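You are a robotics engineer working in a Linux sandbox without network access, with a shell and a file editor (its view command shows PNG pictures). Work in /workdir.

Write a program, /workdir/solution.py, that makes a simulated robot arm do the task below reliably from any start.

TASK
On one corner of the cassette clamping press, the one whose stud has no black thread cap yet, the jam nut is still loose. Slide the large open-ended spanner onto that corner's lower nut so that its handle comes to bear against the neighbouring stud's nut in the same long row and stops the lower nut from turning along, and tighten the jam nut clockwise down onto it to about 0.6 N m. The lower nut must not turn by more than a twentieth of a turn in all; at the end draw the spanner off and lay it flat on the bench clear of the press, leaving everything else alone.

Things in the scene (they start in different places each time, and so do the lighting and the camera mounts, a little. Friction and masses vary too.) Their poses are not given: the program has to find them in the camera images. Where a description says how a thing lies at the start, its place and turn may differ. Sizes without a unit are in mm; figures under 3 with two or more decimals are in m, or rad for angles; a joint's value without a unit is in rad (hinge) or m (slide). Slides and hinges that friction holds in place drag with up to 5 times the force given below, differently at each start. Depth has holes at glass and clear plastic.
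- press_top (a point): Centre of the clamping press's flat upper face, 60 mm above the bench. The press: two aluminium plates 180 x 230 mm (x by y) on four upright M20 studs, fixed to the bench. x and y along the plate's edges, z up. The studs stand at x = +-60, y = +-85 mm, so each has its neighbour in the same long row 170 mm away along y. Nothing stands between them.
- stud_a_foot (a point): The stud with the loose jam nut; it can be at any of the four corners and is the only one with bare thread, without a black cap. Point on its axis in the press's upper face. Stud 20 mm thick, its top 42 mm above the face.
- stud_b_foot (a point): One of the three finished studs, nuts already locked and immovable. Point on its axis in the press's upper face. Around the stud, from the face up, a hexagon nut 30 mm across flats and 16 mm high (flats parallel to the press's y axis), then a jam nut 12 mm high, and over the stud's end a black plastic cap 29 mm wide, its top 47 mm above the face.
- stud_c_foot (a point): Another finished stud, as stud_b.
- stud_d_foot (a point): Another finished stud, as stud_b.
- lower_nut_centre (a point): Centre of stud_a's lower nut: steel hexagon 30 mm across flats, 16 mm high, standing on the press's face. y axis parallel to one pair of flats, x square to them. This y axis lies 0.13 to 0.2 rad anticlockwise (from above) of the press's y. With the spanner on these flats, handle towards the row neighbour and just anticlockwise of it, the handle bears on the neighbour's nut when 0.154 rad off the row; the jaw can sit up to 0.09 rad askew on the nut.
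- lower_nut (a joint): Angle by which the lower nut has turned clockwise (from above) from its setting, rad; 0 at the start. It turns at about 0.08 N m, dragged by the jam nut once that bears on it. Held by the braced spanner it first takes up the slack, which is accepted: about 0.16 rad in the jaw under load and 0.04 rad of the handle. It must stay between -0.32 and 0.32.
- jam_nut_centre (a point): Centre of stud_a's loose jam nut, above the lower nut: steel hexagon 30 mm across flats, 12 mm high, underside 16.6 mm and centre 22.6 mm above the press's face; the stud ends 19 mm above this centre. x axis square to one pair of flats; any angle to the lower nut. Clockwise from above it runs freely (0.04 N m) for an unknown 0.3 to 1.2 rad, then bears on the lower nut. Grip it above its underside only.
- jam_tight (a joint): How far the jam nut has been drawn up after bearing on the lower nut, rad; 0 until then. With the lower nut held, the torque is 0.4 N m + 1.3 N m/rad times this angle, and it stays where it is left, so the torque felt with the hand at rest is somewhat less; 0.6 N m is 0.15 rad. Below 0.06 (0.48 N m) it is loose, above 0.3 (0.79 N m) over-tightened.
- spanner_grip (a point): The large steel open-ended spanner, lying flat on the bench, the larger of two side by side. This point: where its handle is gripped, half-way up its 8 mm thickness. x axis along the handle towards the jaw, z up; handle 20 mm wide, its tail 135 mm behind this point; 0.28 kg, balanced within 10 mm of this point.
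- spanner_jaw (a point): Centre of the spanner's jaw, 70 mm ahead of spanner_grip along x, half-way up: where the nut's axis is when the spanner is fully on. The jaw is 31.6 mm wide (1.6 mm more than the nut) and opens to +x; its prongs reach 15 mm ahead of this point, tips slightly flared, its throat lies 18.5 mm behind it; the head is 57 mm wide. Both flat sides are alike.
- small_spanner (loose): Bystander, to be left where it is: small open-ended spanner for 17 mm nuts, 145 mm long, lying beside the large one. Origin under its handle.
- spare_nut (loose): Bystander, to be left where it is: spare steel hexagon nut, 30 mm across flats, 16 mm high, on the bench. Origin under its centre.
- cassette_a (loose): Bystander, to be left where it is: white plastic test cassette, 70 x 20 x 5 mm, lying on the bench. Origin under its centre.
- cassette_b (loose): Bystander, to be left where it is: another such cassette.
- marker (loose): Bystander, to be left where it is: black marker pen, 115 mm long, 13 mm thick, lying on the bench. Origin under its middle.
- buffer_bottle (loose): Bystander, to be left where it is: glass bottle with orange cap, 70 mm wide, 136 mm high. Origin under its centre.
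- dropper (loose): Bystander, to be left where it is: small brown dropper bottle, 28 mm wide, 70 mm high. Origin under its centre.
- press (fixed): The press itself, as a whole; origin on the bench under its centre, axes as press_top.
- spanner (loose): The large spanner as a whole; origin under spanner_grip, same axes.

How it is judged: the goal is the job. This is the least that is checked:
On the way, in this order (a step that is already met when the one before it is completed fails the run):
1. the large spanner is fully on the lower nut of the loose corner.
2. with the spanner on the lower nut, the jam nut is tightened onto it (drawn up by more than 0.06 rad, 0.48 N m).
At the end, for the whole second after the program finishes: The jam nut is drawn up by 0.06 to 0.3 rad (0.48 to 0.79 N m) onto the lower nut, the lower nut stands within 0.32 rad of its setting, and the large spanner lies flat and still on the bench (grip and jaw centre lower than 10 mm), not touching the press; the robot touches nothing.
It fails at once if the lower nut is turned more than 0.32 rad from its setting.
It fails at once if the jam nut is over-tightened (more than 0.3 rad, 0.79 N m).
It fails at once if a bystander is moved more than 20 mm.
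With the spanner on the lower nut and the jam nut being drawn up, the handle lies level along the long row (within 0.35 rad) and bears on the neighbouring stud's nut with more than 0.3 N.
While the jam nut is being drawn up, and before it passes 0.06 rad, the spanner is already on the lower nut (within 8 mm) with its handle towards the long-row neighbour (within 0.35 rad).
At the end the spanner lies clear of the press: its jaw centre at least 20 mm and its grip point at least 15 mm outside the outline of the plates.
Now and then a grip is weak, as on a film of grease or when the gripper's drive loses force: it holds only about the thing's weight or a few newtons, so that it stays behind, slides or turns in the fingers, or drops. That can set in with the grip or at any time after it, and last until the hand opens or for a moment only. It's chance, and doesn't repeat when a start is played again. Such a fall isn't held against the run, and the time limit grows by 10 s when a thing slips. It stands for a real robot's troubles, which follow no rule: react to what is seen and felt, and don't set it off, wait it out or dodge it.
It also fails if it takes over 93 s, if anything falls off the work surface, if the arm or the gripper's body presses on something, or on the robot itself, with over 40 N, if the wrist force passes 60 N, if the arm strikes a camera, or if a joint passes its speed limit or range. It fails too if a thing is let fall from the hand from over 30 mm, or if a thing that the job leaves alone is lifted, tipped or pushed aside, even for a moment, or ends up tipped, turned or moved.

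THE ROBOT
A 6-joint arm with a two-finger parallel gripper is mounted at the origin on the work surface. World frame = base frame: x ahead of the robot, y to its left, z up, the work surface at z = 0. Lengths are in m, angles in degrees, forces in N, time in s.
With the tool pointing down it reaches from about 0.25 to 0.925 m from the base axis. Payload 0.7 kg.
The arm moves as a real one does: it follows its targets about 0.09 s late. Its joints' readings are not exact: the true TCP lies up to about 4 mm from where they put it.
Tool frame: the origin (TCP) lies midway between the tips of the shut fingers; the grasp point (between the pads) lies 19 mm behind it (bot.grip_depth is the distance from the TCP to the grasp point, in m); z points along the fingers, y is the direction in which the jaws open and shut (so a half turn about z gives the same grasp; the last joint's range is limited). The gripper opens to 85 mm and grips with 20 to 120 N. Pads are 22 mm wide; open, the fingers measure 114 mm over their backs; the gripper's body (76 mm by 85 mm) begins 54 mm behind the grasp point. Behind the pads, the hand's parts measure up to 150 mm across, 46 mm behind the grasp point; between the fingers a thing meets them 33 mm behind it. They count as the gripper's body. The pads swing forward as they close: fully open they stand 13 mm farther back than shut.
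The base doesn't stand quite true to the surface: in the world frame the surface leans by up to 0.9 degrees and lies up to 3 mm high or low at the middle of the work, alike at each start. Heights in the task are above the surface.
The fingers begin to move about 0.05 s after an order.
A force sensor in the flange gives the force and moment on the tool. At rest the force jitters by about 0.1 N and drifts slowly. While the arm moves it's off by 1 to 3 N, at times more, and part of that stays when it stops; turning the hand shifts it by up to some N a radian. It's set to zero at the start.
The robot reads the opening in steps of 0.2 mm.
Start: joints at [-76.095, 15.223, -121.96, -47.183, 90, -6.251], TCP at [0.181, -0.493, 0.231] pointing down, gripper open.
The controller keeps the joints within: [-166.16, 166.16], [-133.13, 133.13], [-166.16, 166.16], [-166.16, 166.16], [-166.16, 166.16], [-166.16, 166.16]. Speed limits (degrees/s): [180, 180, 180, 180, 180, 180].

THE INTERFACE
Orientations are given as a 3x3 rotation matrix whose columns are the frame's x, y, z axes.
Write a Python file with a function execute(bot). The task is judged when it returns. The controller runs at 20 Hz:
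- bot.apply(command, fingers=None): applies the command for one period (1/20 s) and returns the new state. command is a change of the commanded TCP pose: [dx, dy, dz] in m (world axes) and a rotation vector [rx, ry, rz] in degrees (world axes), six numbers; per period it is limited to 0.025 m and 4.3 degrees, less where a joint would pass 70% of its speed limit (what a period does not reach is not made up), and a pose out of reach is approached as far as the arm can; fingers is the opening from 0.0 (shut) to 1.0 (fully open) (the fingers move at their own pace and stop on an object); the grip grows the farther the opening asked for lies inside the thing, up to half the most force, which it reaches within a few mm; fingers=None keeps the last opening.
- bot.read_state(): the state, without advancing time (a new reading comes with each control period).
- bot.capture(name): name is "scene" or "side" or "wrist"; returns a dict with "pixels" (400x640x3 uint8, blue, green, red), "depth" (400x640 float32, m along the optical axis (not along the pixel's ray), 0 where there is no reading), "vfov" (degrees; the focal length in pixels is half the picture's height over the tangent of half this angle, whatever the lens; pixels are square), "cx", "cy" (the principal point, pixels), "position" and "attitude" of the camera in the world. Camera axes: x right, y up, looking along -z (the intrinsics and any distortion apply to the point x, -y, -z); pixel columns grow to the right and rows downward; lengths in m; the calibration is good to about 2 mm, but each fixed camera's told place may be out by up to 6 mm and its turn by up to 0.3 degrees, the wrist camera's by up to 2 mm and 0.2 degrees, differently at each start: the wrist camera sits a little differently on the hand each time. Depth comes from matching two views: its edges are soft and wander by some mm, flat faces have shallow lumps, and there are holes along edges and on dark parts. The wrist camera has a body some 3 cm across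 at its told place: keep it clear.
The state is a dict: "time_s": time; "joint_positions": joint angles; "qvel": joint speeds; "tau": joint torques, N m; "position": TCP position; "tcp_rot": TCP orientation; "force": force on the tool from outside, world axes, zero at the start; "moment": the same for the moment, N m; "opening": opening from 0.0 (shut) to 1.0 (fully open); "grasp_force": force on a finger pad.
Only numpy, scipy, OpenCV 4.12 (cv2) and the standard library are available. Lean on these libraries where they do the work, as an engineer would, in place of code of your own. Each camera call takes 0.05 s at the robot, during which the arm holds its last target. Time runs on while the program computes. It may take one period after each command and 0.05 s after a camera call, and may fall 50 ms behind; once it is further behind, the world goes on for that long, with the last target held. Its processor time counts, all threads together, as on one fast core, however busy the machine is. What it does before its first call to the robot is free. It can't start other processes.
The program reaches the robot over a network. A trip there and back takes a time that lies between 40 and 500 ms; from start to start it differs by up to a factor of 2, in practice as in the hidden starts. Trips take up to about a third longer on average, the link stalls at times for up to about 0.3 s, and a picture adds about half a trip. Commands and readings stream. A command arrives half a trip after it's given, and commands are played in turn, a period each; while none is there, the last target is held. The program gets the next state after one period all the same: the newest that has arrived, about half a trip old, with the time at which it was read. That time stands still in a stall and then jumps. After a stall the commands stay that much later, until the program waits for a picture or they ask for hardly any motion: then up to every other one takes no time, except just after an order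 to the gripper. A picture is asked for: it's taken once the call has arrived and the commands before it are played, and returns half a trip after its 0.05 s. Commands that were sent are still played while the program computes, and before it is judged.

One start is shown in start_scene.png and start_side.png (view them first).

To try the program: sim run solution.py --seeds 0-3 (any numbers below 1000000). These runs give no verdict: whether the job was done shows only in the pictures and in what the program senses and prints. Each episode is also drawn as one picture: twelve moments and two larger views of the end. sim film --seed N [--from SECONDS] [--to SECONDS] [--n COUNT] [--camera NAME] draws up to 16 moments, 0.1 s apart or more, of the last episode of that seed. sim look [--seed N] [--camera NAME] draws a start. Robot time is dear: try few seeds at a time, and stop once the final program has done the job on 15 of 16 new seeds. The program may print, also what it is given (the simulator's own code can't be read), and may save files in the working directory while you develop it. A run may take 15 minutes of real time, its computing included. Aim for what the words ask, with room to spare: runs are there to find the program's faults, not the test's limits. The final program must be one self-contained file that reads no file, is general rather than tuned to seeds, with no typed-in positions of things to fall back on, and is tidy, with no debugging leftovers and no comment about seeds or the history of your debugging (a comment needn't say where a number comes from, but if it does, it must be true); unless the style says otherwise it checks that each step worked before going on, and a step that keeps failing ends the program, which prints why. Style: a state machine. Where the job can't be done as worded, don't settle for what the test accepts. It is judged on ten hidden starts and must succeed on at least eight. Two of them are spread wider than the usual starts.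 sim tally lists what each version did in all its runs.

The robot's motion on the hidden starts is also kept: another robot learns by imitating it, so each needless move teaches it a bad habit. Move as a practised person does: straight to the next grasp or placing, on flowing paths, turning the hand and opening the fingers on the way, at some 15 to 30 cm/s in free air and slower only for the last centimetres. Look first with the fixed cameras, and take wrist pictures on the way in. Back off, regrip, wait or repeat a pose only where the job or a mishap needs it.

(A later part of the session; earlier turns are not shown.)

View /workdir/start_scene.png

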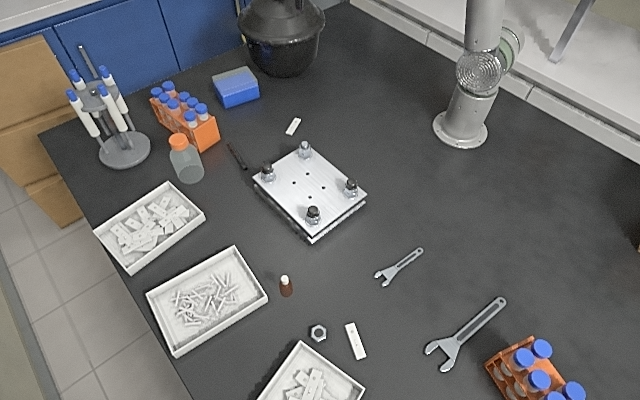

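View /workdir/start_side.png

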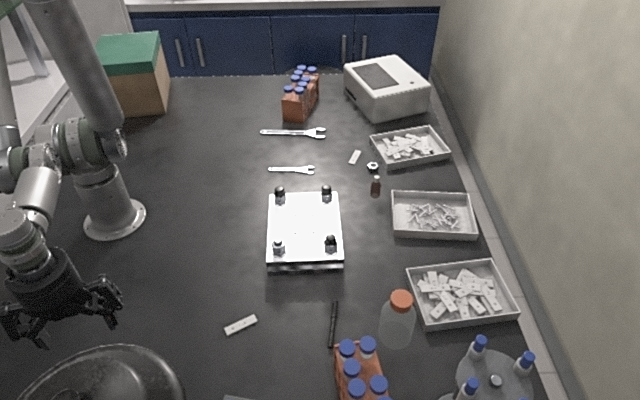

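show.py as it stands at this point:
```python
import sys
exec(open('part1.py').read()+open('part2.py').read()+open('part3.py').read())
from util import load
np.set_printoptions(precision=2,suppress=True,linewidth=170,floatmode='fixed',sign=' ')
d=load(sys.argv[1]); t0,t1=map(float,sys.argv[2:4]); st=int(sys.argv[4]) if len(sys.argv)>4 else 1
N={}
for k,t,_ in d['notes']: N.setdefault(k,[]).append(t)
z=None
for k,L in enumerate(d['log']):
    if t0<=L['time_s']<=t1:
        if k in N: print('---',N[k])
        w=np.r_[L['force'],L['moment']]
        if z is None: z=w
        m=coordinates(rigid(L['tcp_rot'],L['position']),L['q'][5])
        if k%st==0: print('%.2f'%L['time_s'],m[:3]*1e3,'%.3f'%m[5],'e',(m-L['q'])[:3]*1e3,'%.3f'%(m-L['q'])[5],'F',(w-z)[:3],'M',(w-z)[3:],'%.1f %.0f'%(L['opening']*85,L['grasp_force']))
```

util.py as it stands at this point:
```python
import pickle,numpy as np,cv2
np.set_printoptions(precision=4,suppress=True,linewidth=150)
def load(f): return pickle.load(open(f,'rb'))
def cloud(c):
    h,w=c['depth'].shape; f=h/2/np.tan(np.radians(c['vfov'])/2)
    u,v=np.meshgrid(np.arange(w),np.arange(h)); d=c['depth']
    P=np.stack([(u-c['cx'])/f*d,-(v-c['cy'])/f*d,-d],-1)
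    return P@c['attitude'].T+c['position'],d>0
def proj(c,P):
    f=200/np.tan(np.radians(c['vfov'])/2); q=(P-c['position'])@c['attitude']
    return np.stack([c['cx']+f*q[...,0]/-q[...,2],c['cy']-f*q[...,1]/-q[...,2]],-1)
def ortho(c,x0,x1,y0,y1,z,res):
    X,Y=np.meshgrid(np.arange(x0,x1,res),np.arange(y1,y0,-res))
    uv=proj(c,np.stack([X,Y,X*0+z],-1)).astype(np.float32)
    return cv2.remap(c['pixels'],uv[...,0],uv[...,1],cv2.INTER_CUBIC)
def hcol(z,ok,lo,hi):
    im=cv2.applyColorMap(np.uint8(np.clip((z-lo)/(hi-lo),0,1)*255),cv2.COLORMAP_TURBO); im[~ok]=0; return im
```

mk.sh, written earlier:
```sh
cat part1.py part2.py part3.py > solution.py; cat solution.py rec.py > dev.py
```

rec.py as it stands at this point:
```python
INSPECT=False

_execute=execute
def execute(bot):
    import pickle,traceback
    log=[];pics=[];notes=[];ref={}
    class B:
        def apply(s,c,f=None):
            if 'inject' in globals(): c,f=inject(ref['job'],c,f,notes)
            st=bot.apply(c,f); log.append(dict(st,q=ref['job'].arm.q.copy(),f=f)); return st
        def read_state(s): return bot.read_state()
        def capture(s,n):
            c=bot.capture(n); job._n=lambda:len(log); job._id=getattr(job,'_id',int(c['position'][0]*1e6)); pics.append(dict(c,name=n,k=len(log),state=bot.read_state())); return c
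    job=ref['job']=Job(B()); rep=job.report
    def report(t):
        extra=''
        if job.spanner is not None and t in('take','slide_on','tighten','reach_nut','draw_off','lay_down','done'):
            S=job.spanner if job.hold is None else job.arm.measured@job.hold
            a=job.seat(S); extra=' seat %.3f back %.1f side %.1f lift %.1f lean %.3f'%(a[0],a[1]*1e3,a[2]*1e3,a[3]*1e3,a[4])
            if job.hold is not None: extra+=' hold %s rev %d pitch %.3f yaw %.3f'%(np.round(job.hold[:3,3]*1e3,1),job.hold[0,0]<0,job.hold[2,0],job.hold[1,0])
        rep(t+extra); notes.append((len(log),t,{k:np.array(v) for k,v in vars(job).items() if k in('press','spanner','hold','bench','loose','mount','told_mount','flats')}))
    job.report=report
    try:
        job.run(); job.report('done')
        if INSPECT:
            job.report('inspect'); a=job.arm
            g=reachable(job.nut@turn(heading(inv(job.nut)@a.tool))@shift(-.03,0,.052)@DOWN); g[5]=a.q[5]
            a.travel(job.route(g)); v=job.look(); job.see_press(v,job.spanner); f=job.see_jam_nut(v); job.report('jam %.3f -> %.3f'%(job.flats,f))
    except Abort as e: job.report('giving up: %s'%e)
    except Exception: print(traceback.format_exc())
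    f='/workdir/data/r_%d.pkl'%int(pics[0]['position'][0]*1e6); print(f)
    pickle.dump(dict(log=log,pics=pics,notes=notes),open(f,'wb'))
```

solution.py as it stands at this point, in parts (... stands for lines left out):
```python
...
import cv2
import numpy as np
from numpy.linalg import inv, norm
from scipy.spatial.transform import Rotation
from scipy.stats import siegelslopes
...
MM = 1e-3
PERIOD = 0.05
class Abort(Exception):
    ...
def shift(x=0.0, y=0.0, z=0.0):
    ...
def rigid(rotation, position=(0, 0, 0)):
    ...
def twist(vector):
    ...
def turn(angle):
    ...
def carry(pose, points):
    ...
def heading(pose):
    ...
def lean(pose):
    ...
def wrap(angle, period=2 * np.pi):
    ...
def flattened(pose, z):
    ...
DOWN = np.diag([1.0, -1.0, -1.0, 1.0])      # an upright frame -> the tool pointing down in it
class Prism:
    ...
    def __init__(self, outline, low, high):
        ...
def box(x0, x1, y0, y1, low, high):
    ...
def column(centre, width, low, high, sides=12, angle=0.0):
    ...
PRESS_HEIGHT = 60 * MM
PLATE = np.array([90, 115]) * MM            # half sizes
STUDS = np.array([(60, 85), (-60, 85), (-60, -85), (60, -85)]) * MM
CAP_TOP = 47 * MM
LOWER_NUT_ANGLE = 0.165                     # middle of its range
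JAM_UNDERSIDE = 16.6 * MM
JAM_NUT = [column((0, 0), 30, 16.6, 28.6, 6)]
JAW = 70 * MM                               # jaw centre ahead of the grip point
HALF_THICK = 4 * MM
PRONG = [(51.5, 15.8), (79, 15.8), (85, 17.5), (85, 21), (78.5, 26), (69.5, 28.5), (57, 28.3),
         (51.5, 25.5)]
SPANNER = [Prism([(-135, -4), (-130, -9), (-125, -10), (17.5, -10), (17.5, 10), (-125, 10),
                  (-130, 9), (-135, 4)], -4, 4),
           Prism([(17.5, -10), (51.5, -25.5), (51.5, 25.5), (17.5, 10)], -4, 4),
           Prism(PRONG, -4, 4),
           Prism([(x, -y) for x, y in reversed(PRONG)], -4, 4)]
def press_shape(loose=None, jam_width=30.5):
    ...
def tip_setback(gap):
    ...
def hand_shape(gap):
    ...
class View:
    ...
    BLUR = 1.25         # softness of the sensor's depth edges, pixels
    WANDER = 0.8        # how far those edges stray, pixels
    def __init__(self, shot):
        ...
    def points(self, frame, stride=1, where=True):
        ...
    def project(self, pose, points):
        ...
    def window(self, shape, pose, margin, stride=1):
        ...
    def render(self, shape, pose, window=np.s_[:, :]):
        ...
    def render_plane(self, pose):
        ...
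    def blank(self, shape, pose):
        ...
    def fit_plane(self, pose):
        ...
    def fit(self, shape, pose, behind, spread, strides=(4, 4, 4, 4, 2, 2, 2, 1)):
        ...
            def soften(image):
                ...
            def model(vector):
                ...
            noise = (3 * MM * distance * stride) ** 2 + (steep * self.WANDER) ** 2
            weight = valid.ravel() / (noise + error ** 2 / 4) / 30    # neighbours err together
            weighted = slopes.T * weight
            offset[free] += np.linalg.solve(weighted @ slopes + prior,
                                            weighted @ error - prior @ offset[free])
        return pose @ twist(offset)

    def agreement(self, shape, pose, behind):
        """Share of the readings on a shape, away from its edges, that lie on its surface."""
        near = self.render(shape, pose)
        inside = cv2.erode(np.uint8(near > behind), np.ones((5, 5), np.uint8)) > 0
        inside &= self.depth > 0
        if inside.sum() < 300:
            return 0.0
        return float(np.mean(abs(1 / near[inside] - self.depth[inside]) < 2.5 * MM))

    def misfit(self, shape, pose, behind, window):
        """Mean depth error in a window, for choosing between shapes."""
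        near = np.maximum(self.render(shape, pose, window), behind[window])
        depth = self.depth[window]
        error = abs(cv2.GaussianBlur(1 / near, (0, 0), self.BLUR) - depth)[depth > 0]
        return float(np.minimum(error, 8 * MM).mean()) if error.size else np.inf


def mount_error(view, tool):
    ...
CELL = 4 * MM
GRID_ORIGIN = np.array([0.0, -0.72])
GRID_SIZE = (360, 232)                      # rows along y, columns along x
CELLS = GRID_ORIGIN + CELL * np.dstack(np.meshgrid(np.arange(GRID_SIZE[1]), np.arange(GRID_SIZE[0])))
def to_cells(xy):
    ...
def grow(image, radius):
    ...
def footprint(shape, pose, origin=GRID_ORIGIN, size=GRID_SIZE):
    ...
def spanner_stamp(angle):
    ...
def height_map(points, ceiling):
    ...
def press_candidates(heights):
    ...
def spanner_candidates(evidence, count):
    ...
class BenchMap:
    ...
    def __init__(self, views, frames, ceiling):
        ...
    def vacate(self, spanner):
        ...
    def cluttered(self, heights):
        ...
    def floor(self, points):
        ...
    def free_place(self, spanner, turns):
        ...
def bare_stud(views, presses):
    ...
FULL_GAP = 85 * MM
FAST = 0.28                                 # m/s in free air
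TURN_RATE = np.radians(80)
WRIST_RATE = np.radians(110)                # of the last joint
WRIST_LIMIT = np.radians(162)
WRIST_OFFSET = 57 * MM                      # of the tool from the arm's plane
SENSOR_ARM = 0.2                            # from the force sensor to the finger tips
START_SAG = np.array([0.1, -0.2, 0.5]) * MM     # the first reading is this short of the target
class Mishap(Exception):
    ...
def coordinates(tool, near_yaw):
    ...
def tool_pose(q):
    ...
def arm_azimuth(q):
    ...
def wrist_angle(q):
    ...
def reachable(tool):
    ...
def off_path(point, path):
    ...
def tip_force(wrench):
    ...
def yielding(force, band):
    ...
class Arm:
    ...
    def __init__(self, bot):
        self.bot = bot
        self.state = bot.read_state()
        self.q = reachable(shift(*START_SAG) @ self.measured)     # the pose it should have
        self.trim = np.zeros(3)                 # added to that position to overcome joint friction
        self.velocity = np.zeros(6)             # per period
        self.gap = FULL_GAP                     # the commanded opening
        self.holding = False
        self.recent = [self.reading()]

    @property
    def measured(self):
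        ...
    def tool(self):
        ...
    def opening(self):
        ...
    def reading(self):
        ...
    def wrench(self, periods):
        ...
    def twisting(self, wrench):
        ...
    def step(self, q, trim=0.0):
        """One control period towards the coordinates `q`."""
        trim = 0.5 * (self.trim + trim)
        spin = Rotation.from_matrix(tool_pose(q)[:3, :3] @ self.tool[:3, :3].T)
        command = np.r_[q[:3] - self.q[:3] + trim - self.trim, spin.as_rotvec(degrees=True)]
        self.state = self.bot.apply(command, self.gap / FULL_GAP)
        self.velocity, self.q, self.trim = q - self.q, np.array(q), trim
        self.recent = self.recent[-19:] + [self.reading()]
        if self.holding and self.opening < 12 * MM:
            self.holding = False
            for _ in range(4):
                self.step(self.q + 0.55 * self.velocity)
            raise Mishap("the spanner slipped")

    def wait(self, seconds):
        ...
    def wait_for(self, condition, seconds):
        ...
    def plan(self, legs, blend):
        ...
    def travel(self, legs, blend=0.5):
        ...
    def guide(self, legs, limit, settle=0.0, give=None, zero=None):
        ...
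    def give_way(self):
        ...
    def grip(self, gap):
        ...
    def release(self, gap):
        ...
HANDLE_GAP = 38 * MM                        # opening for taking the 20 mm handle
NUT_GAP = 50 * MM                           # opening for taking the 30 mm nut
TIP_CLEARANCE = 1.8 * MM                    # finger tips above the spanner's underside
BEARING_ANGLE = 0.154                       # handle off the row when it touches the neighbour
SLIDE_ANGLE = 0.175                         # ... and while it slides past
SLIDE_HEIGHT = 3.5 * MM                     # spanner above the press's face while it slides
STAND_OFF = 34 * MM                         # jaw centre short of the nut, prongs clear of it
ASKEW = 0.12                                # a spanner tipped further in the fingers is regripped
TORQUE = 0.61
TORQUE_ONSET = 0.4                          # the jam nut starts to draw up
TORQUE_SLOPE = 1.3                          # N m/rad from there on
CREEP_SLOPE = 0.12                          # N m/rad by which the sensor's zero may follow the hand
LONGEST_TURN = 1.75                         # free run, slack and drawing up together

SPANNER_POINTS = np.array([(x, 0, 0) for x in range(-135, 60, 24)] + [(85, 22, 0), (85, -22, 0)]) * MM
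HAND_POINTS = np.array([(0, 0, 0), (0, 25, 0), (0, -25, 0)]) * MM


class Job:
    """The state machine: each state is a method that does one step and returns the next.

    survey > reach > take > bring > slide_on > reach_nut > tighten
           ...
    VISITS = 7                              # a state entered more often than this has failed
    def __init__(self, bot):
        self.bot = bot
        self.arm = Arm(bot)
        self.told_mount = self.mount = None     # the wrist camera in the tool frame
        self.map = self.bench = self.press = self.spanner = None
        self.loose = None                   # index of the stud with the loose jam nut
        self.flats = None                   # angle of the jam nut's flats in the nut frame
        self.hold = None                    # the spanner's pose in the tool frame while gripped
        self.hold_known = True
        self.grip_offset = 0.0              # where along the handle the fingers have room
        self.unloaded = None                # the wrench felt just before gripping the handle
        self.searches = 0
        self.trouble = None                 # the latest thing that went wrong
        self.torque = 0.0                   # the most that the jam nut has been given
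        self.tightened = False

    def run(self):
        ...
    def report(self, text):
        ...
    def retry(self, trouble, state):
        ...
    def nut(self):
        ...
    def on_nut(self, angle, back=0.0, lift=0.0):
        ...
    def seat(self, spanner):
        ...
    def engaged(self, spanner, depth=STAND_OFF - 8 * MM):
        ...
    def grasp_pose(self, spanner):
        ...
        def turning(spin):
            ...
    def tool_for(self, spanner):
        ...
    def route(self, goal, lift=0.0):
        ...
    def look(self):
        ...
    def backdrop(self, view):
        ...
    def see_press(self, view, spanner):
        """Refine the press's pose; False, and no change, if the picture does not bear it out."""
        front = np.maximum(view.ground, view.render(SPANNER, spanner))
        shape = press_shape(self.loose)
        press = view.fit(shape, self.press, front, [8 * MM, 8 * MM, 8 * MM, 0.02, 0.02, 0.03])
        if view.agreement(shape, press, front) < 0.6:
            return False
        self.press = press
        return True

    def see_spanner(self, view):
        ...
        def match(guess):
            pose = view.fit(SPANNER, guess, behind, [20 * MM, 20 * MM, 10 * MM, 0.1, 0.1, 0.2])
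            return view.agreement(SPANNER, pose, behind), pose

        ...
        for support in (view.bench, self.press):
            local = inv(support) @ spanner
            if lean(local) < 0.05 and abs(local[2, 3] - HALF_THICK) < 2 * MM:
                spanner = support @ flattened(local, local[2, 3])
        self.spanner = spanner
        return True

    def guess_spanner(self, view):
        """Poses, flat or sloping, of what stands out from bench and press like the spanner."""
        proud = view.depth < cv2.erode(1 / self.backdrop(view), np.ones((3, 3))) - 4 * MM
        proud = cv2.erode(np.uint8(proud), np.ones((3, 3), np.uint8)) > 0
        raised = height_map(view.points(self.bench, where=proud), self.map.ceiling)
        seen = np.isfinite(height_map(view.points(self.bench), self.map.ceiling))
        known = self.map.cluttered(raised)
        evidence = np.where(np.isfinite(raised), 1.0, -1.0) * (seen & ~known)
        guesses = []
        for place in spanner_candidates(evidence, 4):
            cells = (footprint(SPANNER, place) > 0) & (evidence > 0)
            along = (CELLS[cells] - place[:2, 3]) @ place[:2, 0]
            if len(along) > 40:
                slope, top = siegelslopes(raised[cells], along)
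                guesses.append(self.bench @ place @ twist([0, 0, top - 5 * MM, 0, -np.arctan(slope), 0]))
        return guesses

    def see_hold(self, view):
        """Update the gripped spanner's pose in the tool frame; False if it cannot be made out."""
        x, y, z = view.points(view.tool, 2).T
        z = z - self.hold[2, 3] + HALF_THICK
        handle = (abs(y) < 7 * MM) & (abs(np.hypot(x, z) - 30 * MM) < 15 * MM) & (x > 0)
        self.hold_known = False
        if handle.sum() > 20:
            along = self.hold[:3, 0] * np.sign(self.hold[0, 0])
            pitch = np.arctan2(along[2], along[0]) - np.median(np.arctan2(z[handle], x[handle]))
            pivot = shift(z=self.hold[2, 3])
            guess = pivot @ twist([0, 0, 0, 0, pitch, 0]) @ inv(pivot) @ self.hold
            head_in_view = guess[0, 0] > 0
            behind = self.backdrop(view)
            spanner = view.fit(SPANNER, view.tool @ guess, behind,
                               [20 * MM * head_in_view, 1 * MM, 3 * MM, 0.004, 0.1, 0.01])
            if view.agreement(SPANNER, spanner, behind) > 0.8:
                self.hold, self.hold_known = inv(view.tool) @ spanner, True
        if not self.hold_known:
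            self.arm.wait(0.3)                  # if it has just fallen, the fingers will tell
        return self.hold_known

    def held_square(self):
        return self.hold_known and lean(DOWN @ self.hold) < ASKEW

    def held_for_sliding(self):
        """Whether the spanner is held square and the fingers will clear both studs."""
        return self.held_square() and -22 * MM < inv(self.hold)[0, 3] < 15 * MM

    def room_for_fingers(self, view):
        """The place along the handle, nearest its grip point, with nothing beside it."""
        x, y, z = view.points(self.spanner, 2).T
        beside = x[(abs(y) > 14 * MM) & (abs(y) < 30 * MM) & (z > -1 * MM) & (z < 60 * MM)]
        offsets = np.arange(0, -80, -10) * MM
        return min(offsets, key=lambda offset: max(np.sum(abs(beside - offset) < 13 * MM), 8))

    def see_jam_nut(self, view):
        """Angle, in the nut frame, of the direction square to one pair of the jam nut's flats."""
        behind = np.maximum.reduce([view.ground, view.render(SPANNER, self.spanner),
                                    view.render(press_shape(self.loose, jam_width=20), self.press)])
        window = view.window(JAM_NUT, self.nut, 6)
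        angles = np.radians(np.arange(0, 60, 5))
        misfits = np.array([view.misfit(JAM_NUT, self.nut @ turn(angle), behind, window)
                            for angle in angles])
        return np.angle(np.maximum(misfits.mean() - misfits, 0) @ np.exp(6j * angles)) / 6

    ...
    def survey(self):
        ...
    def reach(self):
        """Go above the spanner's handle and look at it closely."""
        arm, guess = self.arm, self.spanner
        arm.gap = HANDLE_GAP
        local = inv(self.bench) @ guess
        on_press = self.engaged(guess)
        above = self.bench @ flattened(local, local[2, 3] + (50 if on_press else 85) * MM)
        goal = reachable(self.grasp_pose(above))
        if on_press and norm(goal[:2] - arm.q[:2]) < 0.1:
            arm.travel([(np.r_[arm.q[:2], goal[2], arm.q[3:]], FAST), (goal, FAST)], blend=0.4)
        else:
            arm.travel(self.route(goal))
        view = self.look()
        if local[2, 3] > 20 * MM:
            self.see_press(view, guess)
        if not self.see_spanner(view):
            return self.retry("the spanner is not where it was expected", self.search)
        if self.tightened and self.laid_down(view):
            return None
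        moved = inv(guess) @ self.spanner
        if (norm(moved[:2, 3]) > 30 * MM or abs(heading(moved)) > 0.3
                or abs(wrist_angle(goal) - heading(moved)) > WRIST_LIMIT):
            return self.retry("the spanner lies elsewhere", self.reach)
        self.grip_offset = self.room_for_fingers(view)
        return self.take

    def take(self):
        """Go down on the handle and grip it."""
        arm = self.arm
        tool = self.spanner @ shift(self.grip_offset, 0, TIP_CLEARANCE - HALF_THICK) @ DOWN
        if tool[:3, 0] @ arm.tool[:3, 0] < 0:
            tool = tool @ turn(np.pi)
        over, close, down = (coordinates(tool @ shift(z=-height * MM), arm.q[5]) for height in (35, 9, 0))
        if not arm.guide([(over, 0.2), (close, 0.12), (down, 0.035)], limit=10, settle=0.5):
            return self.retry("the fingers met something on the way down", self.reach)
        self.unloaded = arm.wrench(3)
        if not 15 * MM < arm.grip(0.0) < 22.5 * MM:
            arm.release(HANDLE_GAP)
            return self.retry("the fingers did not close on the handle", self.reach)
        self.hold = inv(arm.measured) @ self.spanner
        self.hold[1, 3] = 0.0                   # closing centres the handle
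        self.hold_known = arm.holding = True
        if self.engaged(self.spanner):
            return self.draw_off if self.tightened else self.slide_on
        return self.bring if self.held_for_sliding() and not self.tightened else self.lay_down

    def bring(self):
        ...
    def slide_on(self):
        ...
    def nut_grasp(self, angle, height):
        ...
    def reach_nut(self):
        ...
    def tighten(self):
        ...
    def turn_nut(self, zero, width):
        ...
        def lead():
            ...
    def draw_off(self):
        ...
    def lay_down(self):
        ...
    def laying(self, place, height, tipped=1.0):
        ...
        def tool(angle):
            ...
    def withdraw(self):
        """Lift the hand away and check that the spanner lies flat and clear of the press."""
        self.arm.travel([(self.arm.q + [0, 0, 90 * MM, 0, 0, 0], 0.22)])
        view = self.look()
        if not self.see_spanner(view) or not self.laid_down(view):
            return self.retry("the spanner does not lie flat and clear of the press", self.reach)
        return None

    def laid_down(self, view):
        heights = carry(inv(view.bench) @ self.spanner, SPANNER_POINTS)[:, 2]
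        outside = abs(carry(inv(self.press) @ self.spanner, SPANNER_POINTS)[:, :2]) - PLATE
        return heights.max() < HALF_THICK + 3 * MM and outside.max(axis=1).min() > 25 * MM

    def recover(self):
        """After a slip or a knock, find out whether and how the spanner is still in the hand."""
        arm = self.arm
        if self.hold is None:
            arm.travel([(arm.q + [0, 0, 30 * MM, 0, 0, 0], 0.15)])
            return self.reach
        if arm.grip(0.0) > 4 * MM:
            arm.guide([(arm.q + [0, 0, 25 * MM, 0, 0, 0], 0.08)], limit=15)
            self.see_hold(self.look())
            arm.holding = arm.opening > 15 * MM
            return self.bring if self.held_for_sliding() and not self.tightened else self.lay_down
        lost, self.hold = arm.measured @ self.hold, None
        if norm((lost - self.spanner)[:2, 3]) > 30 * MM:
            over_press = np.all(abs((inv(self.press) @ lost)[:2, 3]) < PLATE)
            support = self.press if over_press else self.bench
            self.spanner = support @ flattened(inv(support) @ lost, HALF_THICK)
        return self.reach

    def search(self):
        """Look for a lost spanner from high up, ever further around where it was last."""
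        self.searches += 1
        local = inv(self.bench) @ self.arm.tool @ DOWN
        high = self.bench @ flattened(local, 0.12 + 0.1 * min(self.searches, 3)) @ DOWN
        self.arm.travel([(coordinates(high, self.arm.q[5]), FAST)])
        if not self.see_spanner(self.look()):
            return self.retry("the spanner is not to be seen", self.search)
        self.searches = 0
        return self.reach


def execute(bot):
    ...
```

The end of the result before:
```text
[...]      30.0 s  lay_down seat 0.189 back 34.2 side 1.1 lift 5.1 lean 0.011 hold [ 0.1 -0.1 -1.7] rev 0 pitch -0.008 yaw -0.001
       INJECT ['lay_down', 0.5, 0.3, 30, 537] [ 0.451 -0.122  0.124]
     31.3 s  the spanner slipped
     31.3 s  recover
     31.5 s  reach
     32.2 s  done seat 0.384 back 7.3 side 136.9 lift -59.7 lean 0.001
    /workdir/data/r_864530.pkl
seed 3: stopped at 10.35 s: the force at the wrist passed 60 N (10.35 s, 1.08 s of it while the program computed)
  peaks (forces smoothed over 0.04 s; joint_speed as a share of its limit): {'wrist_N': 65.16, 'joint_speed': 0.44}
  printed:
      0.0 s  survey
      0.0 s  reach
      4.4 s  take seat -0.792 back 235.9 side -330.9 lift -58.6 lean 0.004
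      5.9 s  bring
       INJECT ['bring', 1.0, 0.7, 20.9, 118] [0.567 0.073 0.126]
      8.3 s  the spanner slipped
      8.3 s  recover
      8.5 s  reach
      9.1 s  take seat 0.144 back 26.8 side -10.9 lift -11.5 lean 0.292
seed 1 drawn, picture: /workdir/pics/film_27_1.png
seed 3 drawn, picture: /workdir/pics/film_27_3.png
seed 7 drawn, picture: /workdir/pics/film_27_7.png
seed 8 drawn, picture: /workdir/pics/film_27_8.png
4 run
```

```bash
cd /workdir; sim film --seed 8 --from 6.8 --to 9.3 --n 8 --camera wrist; sim film --seed 3 --from 7.6 --to 10.35 --n 8 --camera wrist; sim film --seed 7 --from 7.2 --to 14.5 --n 12 --camera wrist; python3 show.py data/r_855992.pkl 12.2 14 1
```

```text
picture: /workdir/pics/part_0_8.png
picture: /workdir/pics/part_1_3.png
picture: /workdir/pics/part_2_7.png
12.20 [ 519.13   39.95   67.22] -1.168 e [ 0.32  0.49  4.26] 0.002 F [ 0.00  0.00  0.00] M [ 0.00  0.00  0.00] 38.1 0
12.25 [ 518.89   39.66   65.74] -1.169 e [ 0.08  0.20  2.77] 0.001 F [ 0.22  0.11  0.66] M [ 0.02 -0.01  0.01] 38.1 0
12.30 [ 518.64   39.41   64.55] -1.170 e [-0.17 -0.05  1.58] 0.000 F [-0.47  0.11  0.22] M [ 0.01  0.01  0.00] 38.1 0
12.35 [ 518.58   39.20   63.78] -1.170 e [-0.22 -0.26  0.81] -0.000 F [-0.85 -0.14  0.24] M [ 0.02  0.00 -0.00] 38.1 0
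12.40 [ 518.53   39.04   63.34] -1.170 e [-0.27 -0.42  0.37] -0.000 F [-1.31  0.17  0.30] M [ 0.01  0.03 -0.01] 38.1 0
12.45 [ 518.54   38.98   63.11] -1.171 e [-0.26 -0.48  0.14] -0.000 F [-1.36 -0.02  0.73] M [ 0.02  0.03  0.00] 38.1 0
12.50 [ 518.60   38.98   62.84] -1.171 e [-0.21 -0.48 -0.12] -0.000 F [-1.66  0.16  0.71] M [ 0.02  0.02  0.00] 38.1 0
12.55 [ 518.59   38.98   62.54] -1.171 e [-0.22 -0.48 -0.43] -0.001 F [-1.11  0.43  0.04] M [ 0.03  0.00  0.01] 38.1 0
12.60 [ 518.52   38.99   62.30] -1.171 e [-0.29 -0.47 -0.67] -0.000 F [-0.62  0.49 -0.13] M [ 0.03  0.02  0.00] 38.1 0
12.65 [ 518.51   38.99   62.26] -1.171 e [-0.29 -0.46 -0.70] -0.000 F [-0.60  1.11  0.61] M [ 0.04 -0.00  0.01] 38.1 0
12.70 [ 518.51   39.00   62.26] -1.171 e [-0.30 -0.46 -0.71] -0.000 F [-0.81  0.81  0.47] M [ 0.04  0.00  0.01] 34.5 0
12.75 [ 518.51   39.00   62.26] -1.171 e [-0.30 -0.46 -0.71] -0.001 F [-0.59  0.89  0.29] M [ 0.04 -0.00  0.01] 27.2 0
12.80 [ 518.63   39.08   62.32] -1.171 e [-0.18 -0.38 -0.64] -0.000 F [ 2.66  3.73  4.08] M [ 0.36 -0.35  0.01] 19.7 2
12.85 [ 518.85   39.05   62.56] -1.171 e [ 0.04 -0.41 -0.40] -0.000 F [-2.08  0.65  9.86] M [ 0.03  0.32 -0.01] 17.9 60
12.90 [ 518.84   39.05   62.56] -1.171 e [ 0.04 -0.41 -0.41] -0.001 F [-1.86  0.66 10.22] M [ 0.06  0.32 -0.02] 17.9 61
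12.95 [ 518.84   39.05   62.56] -1.171 e [ 0.04 -0.41 -0.41] -0.000 F [-1.93  0.77 10.11] M [ 0.05  0.33 -0.01] 17.9 61
--- ['bring']
13.00 [ 518.82   39.03   62.50] -1.171 e [ 0.01 -0.42 -0.46] -0.001 F [ 1.33  0.05  3.48] M [-0.04 -0.22  0.02] 17.9 60
13.05 [ 518.76   39.05   62.46] -1.171 e [-0.04 -0.41 -0.77] -0.000 F [ 0.98  0.45 -1.40] M [ 0.01 -0.18  0.03] 18.1 50
13.10 [ 518.63   39.06   62.35] -1.171 e [-0.17 -0.40 -2.12] -0.000 F [-0.44  0.42 -0.35] M [ 0.03 -0.04  0.00] 19.5 11
13.15 [ 518.63   39.06   62.36] -1.171 e [-0.17 -0.40 -5.18] -0.000 F [-0.36  0.62  0.22] M [ 0.03 -0.03  0.00] 19.5 10
13.20 [ 518.62   39.06   62.35] -1.171 e [ -0.18  -0.40 -10.79] -0.000 F [ 0.38  0.37  1.27] M [ 0.03 -0.12  0.01] 19.5 10
13.25 [ 518.47   39.07   62.23] -1.171 e [ -0.33  -0.39 -19.31] -0.000 F [ 0.31  0.71  1.07] M [ 0.05 -0.12  0.01] 19.5 9
13.30 [ 518.02   39.08   61.91] -1.171 e [ -0.72  -0.11 -30.29] -0.000 F [ 0.86  0.09  1.15] M [ 0.02 -0.14  0.02] 19.5 9
13.35 [ 517.14   39.12   62.17] -1.171 e [ -1.29   1.13 -41.55] 0.001 F [ 0.29 -0.13 -1.10] M [ 0.05 -0.07  0.01] 19.5 9
13.40 [ 516.24   39.15   64.46] -1.171 e [ -1.44   4.15 -49.94] 0.005 F [-0.77 -0.72 -2.13] M [ 0.05 -0.09  0.00] 19.5 8
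13.45 [ 515.29   39.19   69.43] -1.171 e [ -1.03   9.64 -53.38] 0.012 F [ 0.54 -0.01 -1.46] M [ 0.04 -0.05  0.01] 19.5 3
13.50 [ 514.72   39.21   77.19] -1.171 e [  0.46  17.82 -51.25] 0.023 F [-1.22 -0.06 -1.91] M [ 0.02  0.03 -0.00] 12.2 0
13.55 [ 514.67   39.19   87.42] -1.171 e [  3.07  28.40 -44.14] 0.037 F [-0.88 -0.81 -2.72] M [ 0.06  0.02  0.01] 4.2 0
13.60 [ 514.82   38.25   99.03] -1.172 e [  6.35  39.84 -33.82] 0.052 F [ 0.41  0.65 -1.99] M [ 0.07  0.00  0.01] 0.2 0
13.65 [ 514.76   35.50  110.36] -1.175 e [  8.00  43.91 -23.20] 0.058 F [-1.64 -0.86 -1.16] M [ 0.08  0.00  0.00] 0.0 0
13.70 [ 514.10   30.37  119.82] -1.181 e [  8.27  42.53 -14.13] 0.056 F [-0.72  0.09 -0.68] M [ 0.10  0.04 -0.00] 0.0 0
13.75 [ 513.86   22.52  127.14] -1.191 e [ 8.55 36.74 -7.03] 0.049 F [ 0.00  0.29 -0.33] M [ 0.10  0.02 -0.00] 0.0 0
--- ['the spanner slipped', 'recover']
13.80 [ 513.37   12.10  132.05] -1.205 e [ 8.35 27.45 -2.24] 0.037 F [ 1.19  0.15  1.58] M [ 0.05 -0.03  0.00] 0.0 0
13.85 [ 511.19    1.38  134.01] -1.219 e [ 6.17 16.73 -0.27] 0.023 F [-0.27 -0.51 -0.92] M [-0.06  0.01  0.01] 0.0 0
13.90 [508.90  -6.58 134.40] -1.230 e [ 3.88  8.77  0.11] 0.011 F [-1.66 -0.85 -1.48] M [-0.06  0.04  0.00] 0.0 0
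--- ['reach']
13.95 [507.24 -11.42 134.24] -1.237 e [ 2.22  3.93 -0.04] 0.005 F [-1.49 -0.76 -1.00] M [-0.04  0.04  0.00] 0.0 0
14.00 [506.21 -13.99 134.02] -1.241 e [ 1.13  1.21 -0.49] 0.001 F [-0.80 -0.07 -0.87] M [-0.01  0.02  0.01] 0.0 0
```

View /workdir/pics/part_0_8.png

View /workdir/pics/part_1_3.png

View /workdir/pics/part_2_7.png

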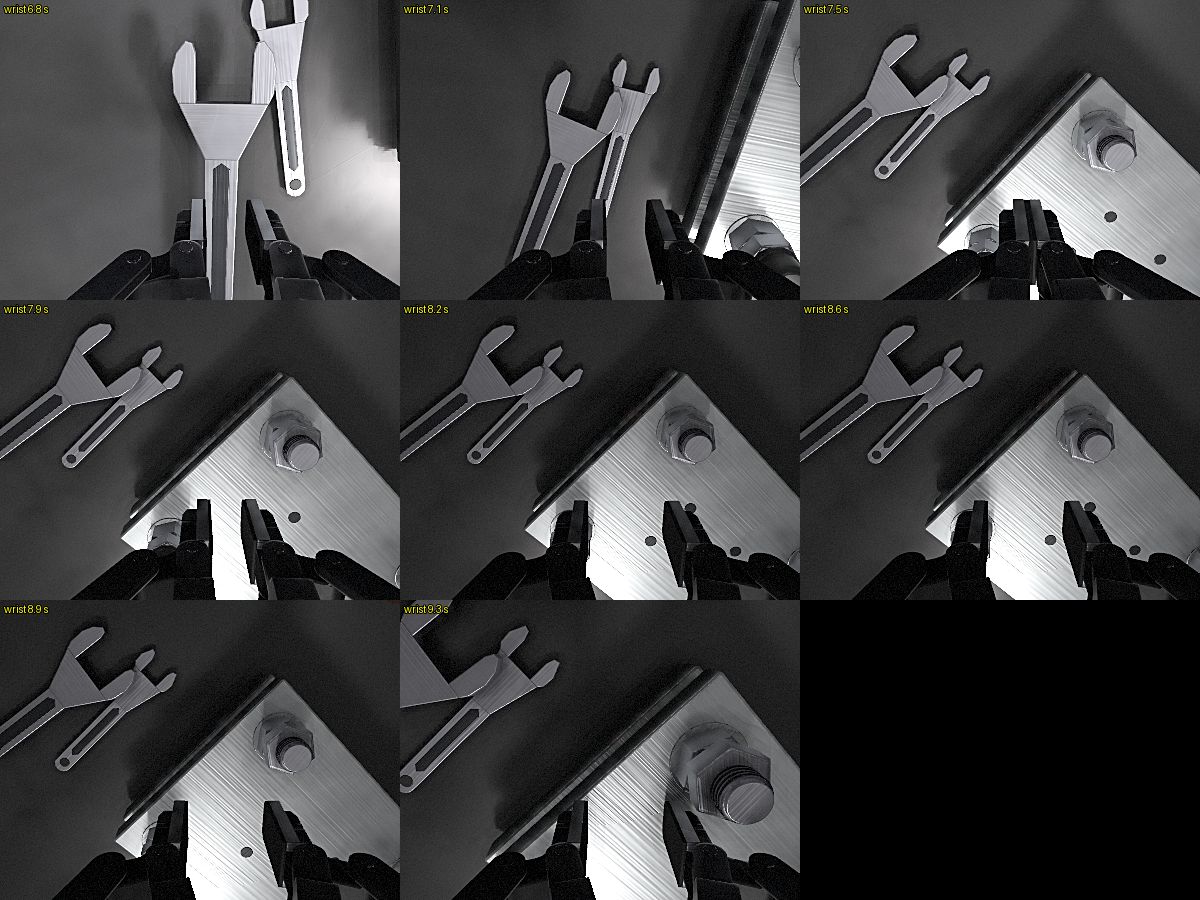

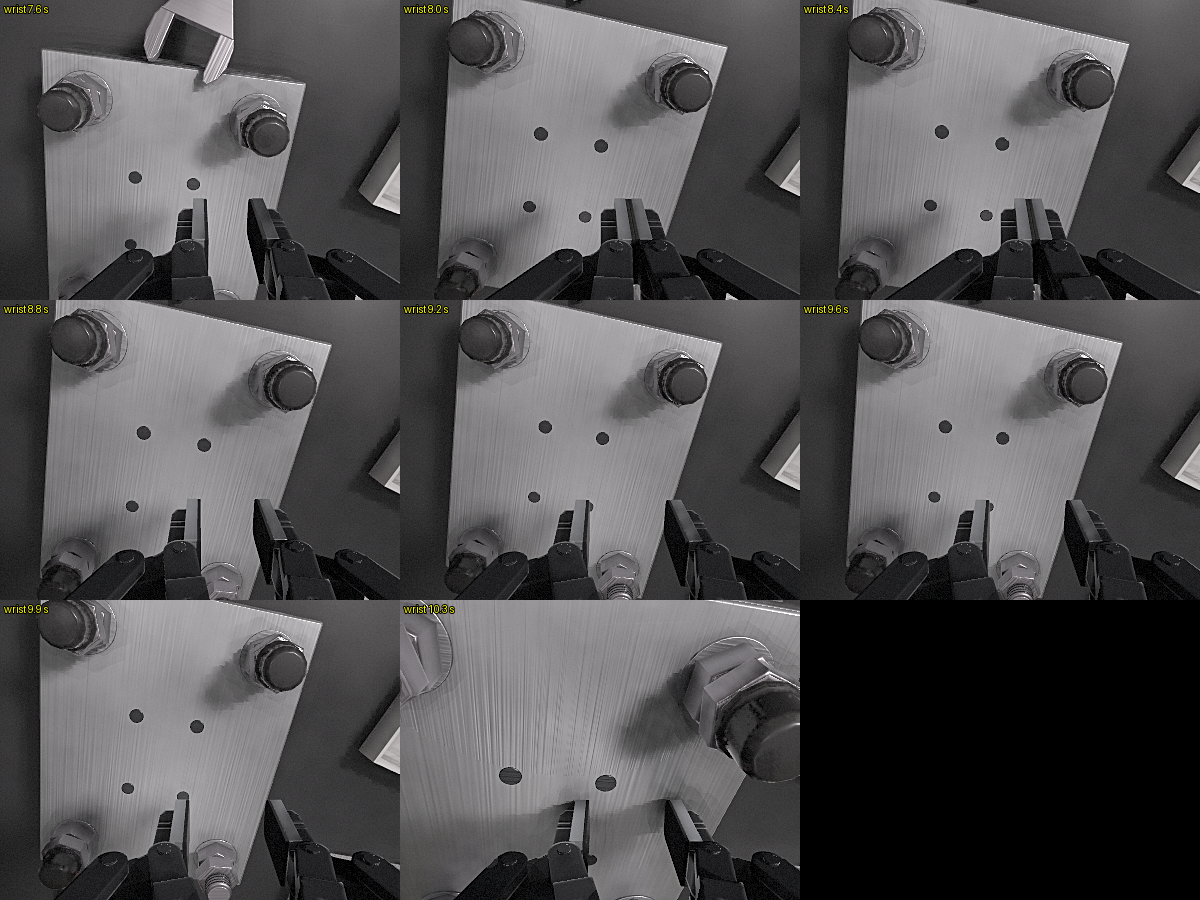

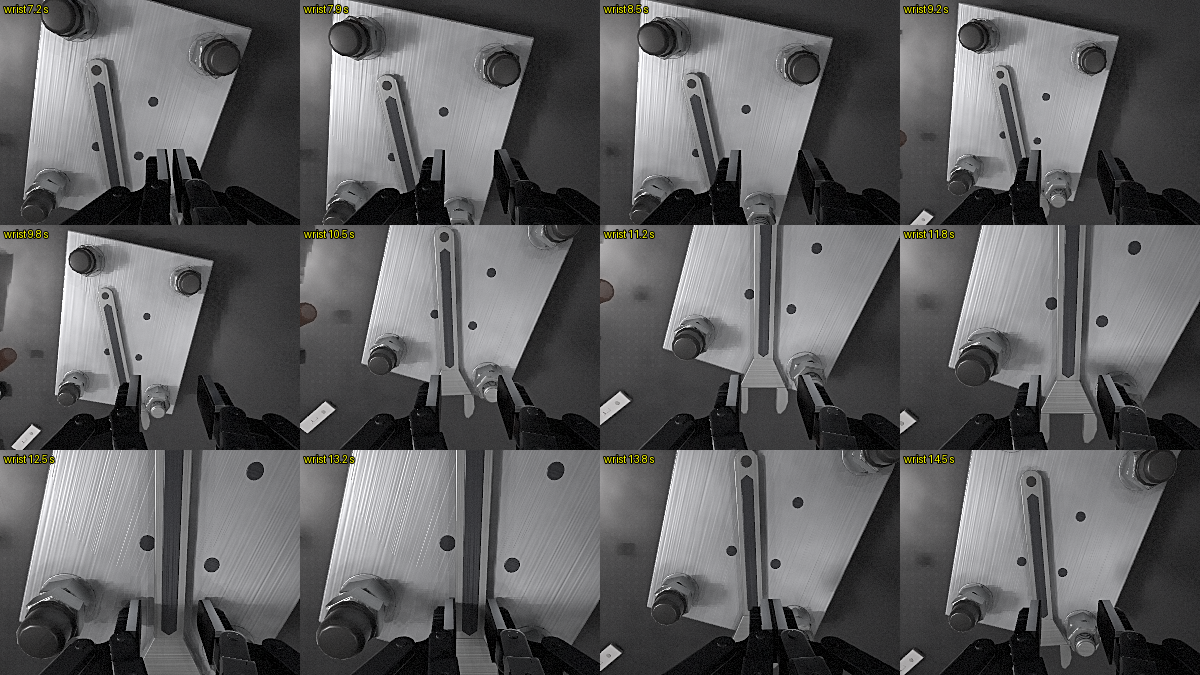

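```bash
cd /workdir; python3 - <<'E'
def rep(a,b):
    global s
    assert s.count(a)==1,(s.count(a),a); s=s.replace(a,b)
def between(a,b,new):
    global s
    i=s.index(a); j=s.index(b,i); s=s[:i]+new+s[j:]
s=open('part1.py').read()
between("    def agreement","    def misfit",'''    def agreement(self, shape, pose, behind, least_area):
        """Share of the readings on a shape, away from its edges, that lie on its surface.

        Only the parts that stand out from `behind` count, and they must cover `least_area`.
        """
        near = self.render(shape, pose)
        proud = np.uint8(near * (1 / behind - 5 * MM) > 1)
        inside = (cv2.erode(proud, np.ones((5, 5), np.uint8)) > 0) & (self.depth > 0)
        expected = 1 / near[inside]
        if np.sum((expected / self.focal) ** 2) < least_area:
            return 0.0
        return float(np.mean(abs(expected - self.depth[inside]) < 2.5 * MM))

''')
open('part1.py','w').write(s)
s=open('part3.py').read()
rep("view.agreement(shape, press, front) < 0.6","view.agreement(shape, press, front, 5000 * MM ** 2) < 0.6")
rep("            return view.agreement(SPANNER, pose, behind), pose\n","""            sunk = self.clearances(view, pose).min() < -2.5 * MM
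            return 0 if sunk else view.agreement(SPANNER, pose, behind, 600 * MM ** 2), pose
""")
rep("view.agreement(SPANNER, spanner, behind) > 0.8","view.agreement(SPANNER, spanner, behind, 300 * MM ** 2) > 0.8")
rep("    def guess_spanner",'''    def clearances(self, view, spanner):
        """Gaps between the spanner's underside and the bench or press beneath, along its length."""
        on_bench, on_press = (carry(inv(support) @ spanner, SPANNER_POINTS)
                              for support in (view.bench, self.press))
        over_press = np.all(abs(on_press[:, :2]) < PLATE - 3 * MM, axis=1)
        return np.where(over_press, on_press[:, 2], on_bench[:, 2]) - HALF_THICK

    def laid_down(self, view):
        outside = abs(carry(inv(self.press) @ self.spanner, SPANNER_POINTS)[:, :2]) - PLATE
        return self.clearances(view, self.spanner).max() < 2.5 * MM and outside.max(axis=1).min() > 25 * MM

    def guess_spanner''')
between("    def laid_down(self, view):\n        heights","    def recover","")
between("    def room_for_fingers","    def see_jam_nut",'''    def room_for_hand(self, view):
        """The place on the handle, nearest its grip point, with room for the hand, or None."""
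        studs = [prism.corners for prism in press_shape(self.loose)[2:]]
        face = np.mgrid[-1:1:20j, -1:1:25j, 0:1].reshape(3, -1).T * [*PLATE, 0]
        known = carry(inv(self.spanner) @ self.press, np.vstack([face, *studs]))
        for offset in np.arange(0, -100, -10) * MM:
            hits = []
            for points in (view.points(self.spanner, 2), known):
                x, y, z = (points - [offset, 0, TIP_CLEARANCE - HALF_THICK]).T / MM
                hits.append(sum(np.sum((z > low) & (abs(x) < long) & (abs(y) > inner) & (abs(y) < outer))
                                for low, long, inner, outer in HAND_STEPS))
            if hits[0] < 10 and hits[1] == 0:
                return offset
        return None

''')
rep("self.room_for_fingers(view)","self.room_for_hand(view)")
rep("HAND_POINTS = ","""# The hand, opened for the handle, widens in steps: (above its tips, half length, |y| from, to), mm.
HAND_STEPS = [(1.5, 13, 14, 30), (16, 15, 0, 38), (36, 21, 0, 58), (66, 44, 0, 66)]
HAND_POINTS = """)
between("        tool = self.spanner @ shift(self.grip_offset","        self.unloaded =",'''        tool = self.spanner @ shift(self.grip_offset or 0, 0, TIP_CLEARANCE - HALF_THICK) @ DOWN
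        if tool[:3, 0] @ arm.tool[:3, 0] < 0:
            tool = tool @ turn(np.pi)
        speeds = (0.02, 0.02, 0.02) if self.grip_offset is None else (0.2, 0.12, 0.035)
        path = [coordinates(tool @ shift(z=-height * MM), arm.q[5]) for height in (40, 9, 0)]
        if not arm.guide(list(zip(path, speeds)), limit=10, settle=0.5):
            return self.retry("the fingers met something on the way down", self.reach)
''')
rep("        self.hold_known = arm.holding = True\n","        self.hold_known = arm.holding = True\n        arm.taken_at = arm.state[\"position\"]\n")
rep("        self.holding = False\n        self.recent","""        self.holding = False
        self.taken_at = None                    # where the TCP was on gripping, until it has left
        self.last_held = None                   # the tool's pose when the pads last pressed
        self.recent""")
between("        if self.holding and self.opening < 12","    def wait(",'''        if self.holding:
            self.watch_grip()

    def watch_grip(self):
        """Stop if the spanner is gone, or if the grip weakens while it is hardly off its place."""
        pressing = self.state["grasp_force"]
        if pressing > 2:
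            self.last_held = self.measured
        if self.taken_at is not None and norm(self.state["position"] - self.taken_at) > 20 * MM:
            self.taken_at = None
        gone = self.opening < 12 * MM
        if gone or (pressing < 35 and self.taken_at is not None):
            self.holding = False
            for _ in range(4):
                self.step(self.q + 0.55 * self.velocity)
            raise Mishap("the spanner slipped" if gone else "the grip is weak")

''')
between("        if arm.grip(0.0) > 4 * MM:","    def search",'''        gripped = arm.grip(0.0) > 4 * MM
        if arm.taken_at is not None:            # it has not come away: set it back and start over
            if gripped:
                arm.guide([(np.r_[arm.q[:2], arm.taken_at[2] + 2 * MM, arm.q[3:]], 0.04)], limit=7)
            arm.release(HANDLE_GAP)
        elif gripped:
            arm.guide([(arm.q + [0, 0, 25 * MM, 0, 0, 0], 0.08)], limit=15)
            self.see_hold(self.look())
            arm.holding = arm.opening > 14 * MM
            return self.bring if self.held_for_sliding() and not self.tightened else self.lay_down
        else:
            lost = arm.last_held @ self.hold
            over_press = np.all(abs((inv(self.press) @ lost)[:2, 3]) < PLATE)
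            support = self.press if over_press else self.bench
            self.spanner = support @ flattened(inv(support) @ lost, HALF_THICK)
        self.hold = None
        return self.reach

''')
open('part3.py','w').write(s)
s=open('rec.py').read()
rep("""    except Exception: print(traceback.format_exc())
    f='/workdir/data/r_%d.pkl'%int(pics[0]['position'][0]*1e6); print(f)
    pickle.dump(dict(log=log,pics=pics,notes=notes),open(f,'wb'))""","""    except Exception: print(traceback.format_exc())
    finally:
        f='/workdir/data/r_%d.pkl'%int(pics[0]['position'][0]*1e6); print(f)
        pickle.dump(dict(log=log,pics=pics,notes=notes),open(f,'wb'))""")
open('rec.py','w').write(s)
E
sh mk.sh
cat > off.py <<'E'
import glob,sys,time
exec(open('solution.py').read())
from util import load
rng=np.random.default_rng(0)
class Bot:
    def read_state(s): return s.p['state']
    def capture(s,n): return s.d['pics'][['scene','side','wrist'].index(n)] if s.first else s.p
for f in sorted(glob.glob('data/r_*.pkl')):
    d=load(f); b=Bot(); b.d=d; b.first=True; b.p=d['pics'][0]; j=Job(b); j.survey(); b.first=False; out=[]
    for p in d['pics'][3:]:
        prev=[x for x in d['notes'] if x[0]<p['k']][-1]; nx=[x for x in d['notes'] if x[0]>=p['k']][0]; g=nx[2]
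        if prev[1] not in('reach','reach_nut','withdraw','search'): continue
        b.p=p; j.press=g['press']; v=j.look(); true=g['spanner']; j.spanner=true; ok=j.see_spanner(v)
        sc=v.agreement(SPANNER,j.spanner,j.backdrop(v),0); room=j.room_for_hand(v) if ok else -1; true=j.spanner; r=''
        for k in range(3):
            j.spanner=true@shift(*rng.uniform(-.1,.1,2))@turn(rng.uniform(-3,3))
            if j.see_spanner(v):
                e=inv(true)@j.spanner; r+='+' if norm(e[:3,3])<.003 and abs(heading(e))<.03 else 'X(%.0f,%.0f,%.2f)'%(e[0,3]*1e3,e[1,3]*1e3,heading(e))
            else: r+='.'
        out.append('%s:%d %.2f %s %s'%(prev[1][:9],ok,sc,room,r))
    print(f[-10:-4],' | '.join(out))
E
OMP_NUM_THREADS=1 python3 off.py
```

```text
855992 reach:1 1.00 -0.06 +++ | reach:0 0.00 -1 ... | search:1 0.99 -0.04 +++ | reach:1 0.99 -0.06 +++ | reach:1 0.99 None +++ | reach:1 0.99 -0.06 X(-83,-0,3.14)X(-83,-0,3.14)X(-83,-0,3.14) | reach_nut:1 1.00 0.0 +++ | reach:1 0.99 -0.06 X(-81,0,3.14)X(-81,0,3.14)X(-81,0,3.14) | withdraw:1 1.00 -0.06 +++
861361 reach:1 1.00 -0.05 +++ | reach_nut:1 0.99 0.0 +++ | reach:1 0.99 -0.03 X(-75,0,3.14)X(-75,0,3.14)X(-75,0,3.14) | withdraw:1 0.99 -0.05 +++
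863097 reach:1 1.00 -0.07 +++ | reach:1 1.00 0.0 +++ | reach:1 1.00 -0.07 +++ | reach_nut:1 1.00 0.0 +++ | reach:1 0.99 -0.06 X(-80,0,3.14)X(-80,0,3.14)X(-80,0,3.14) | reach:1 0.99 None +++ | reach:1 0.99 None +++ | withdraw:1 1.00 -0.06 +++
864530 reach:1 1.00 -0.03 +++ | reach:1 1.00 -0.01 +++ | reach:1 0.98 -0.04 +++ | reach_nut:1 0.99 0.0 +++ | reach:1 0.99 -0.03 X(-74,1,3.13)X(-74,1,3.13)X(-74,1,3.13) | reach:1 0.99 -0.04 +++ | reach:1 1.00 None +++
867831 reach:1 1.00 -0.07 +++ | reach_nut:1 1.00 0.0 ++X(-74,0,3.14) | reach:1 0.99 None +++ | withdraw:1 1.00 -0.05 +++
869172 reach:1 1.00 -0.06 +++ | reach_nut:1 0.99 0.0 +++ | reach:1 1.00 -0.06 X(-82,0,3.14)X(-82,0,3.14)X(-82,0,3.14) | reach:1 1.00 -0.06 +++ | reach:1 1.00 -0.06 +++
877593 reach:1 1.00 -0.04 +++ | reach_nut:1 0.99 0.0 +++ | reach:1 0.99 -0.03 +++ | reach:1 0.98 None +++ | withdraw:1 1.00 -0.04 +++
880019 reach:1 1.00 -0.06 +++ | reach_nut:1 1.00 -0.01 +++ | reach:1 0.99 -0.06 X(-80,-0,3.14)X(-80,-0,3.14)X(-80,-0,3.14) | withdraw:1 1.00 -0.07 +X(-82,0,3.14)+
880807 reach:1 1.00 -0.07 +++ | reach_nut:1 1.00 0.0 +++ | reach:1 0.99 -0.06 +++ | withdraw:1 1.00 -0.07 +++
895050 reach:1 1.00 -0.03 +++ | reach_nut:1 0.98 0.0 +++ | reach:1 0.98 None +++
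```

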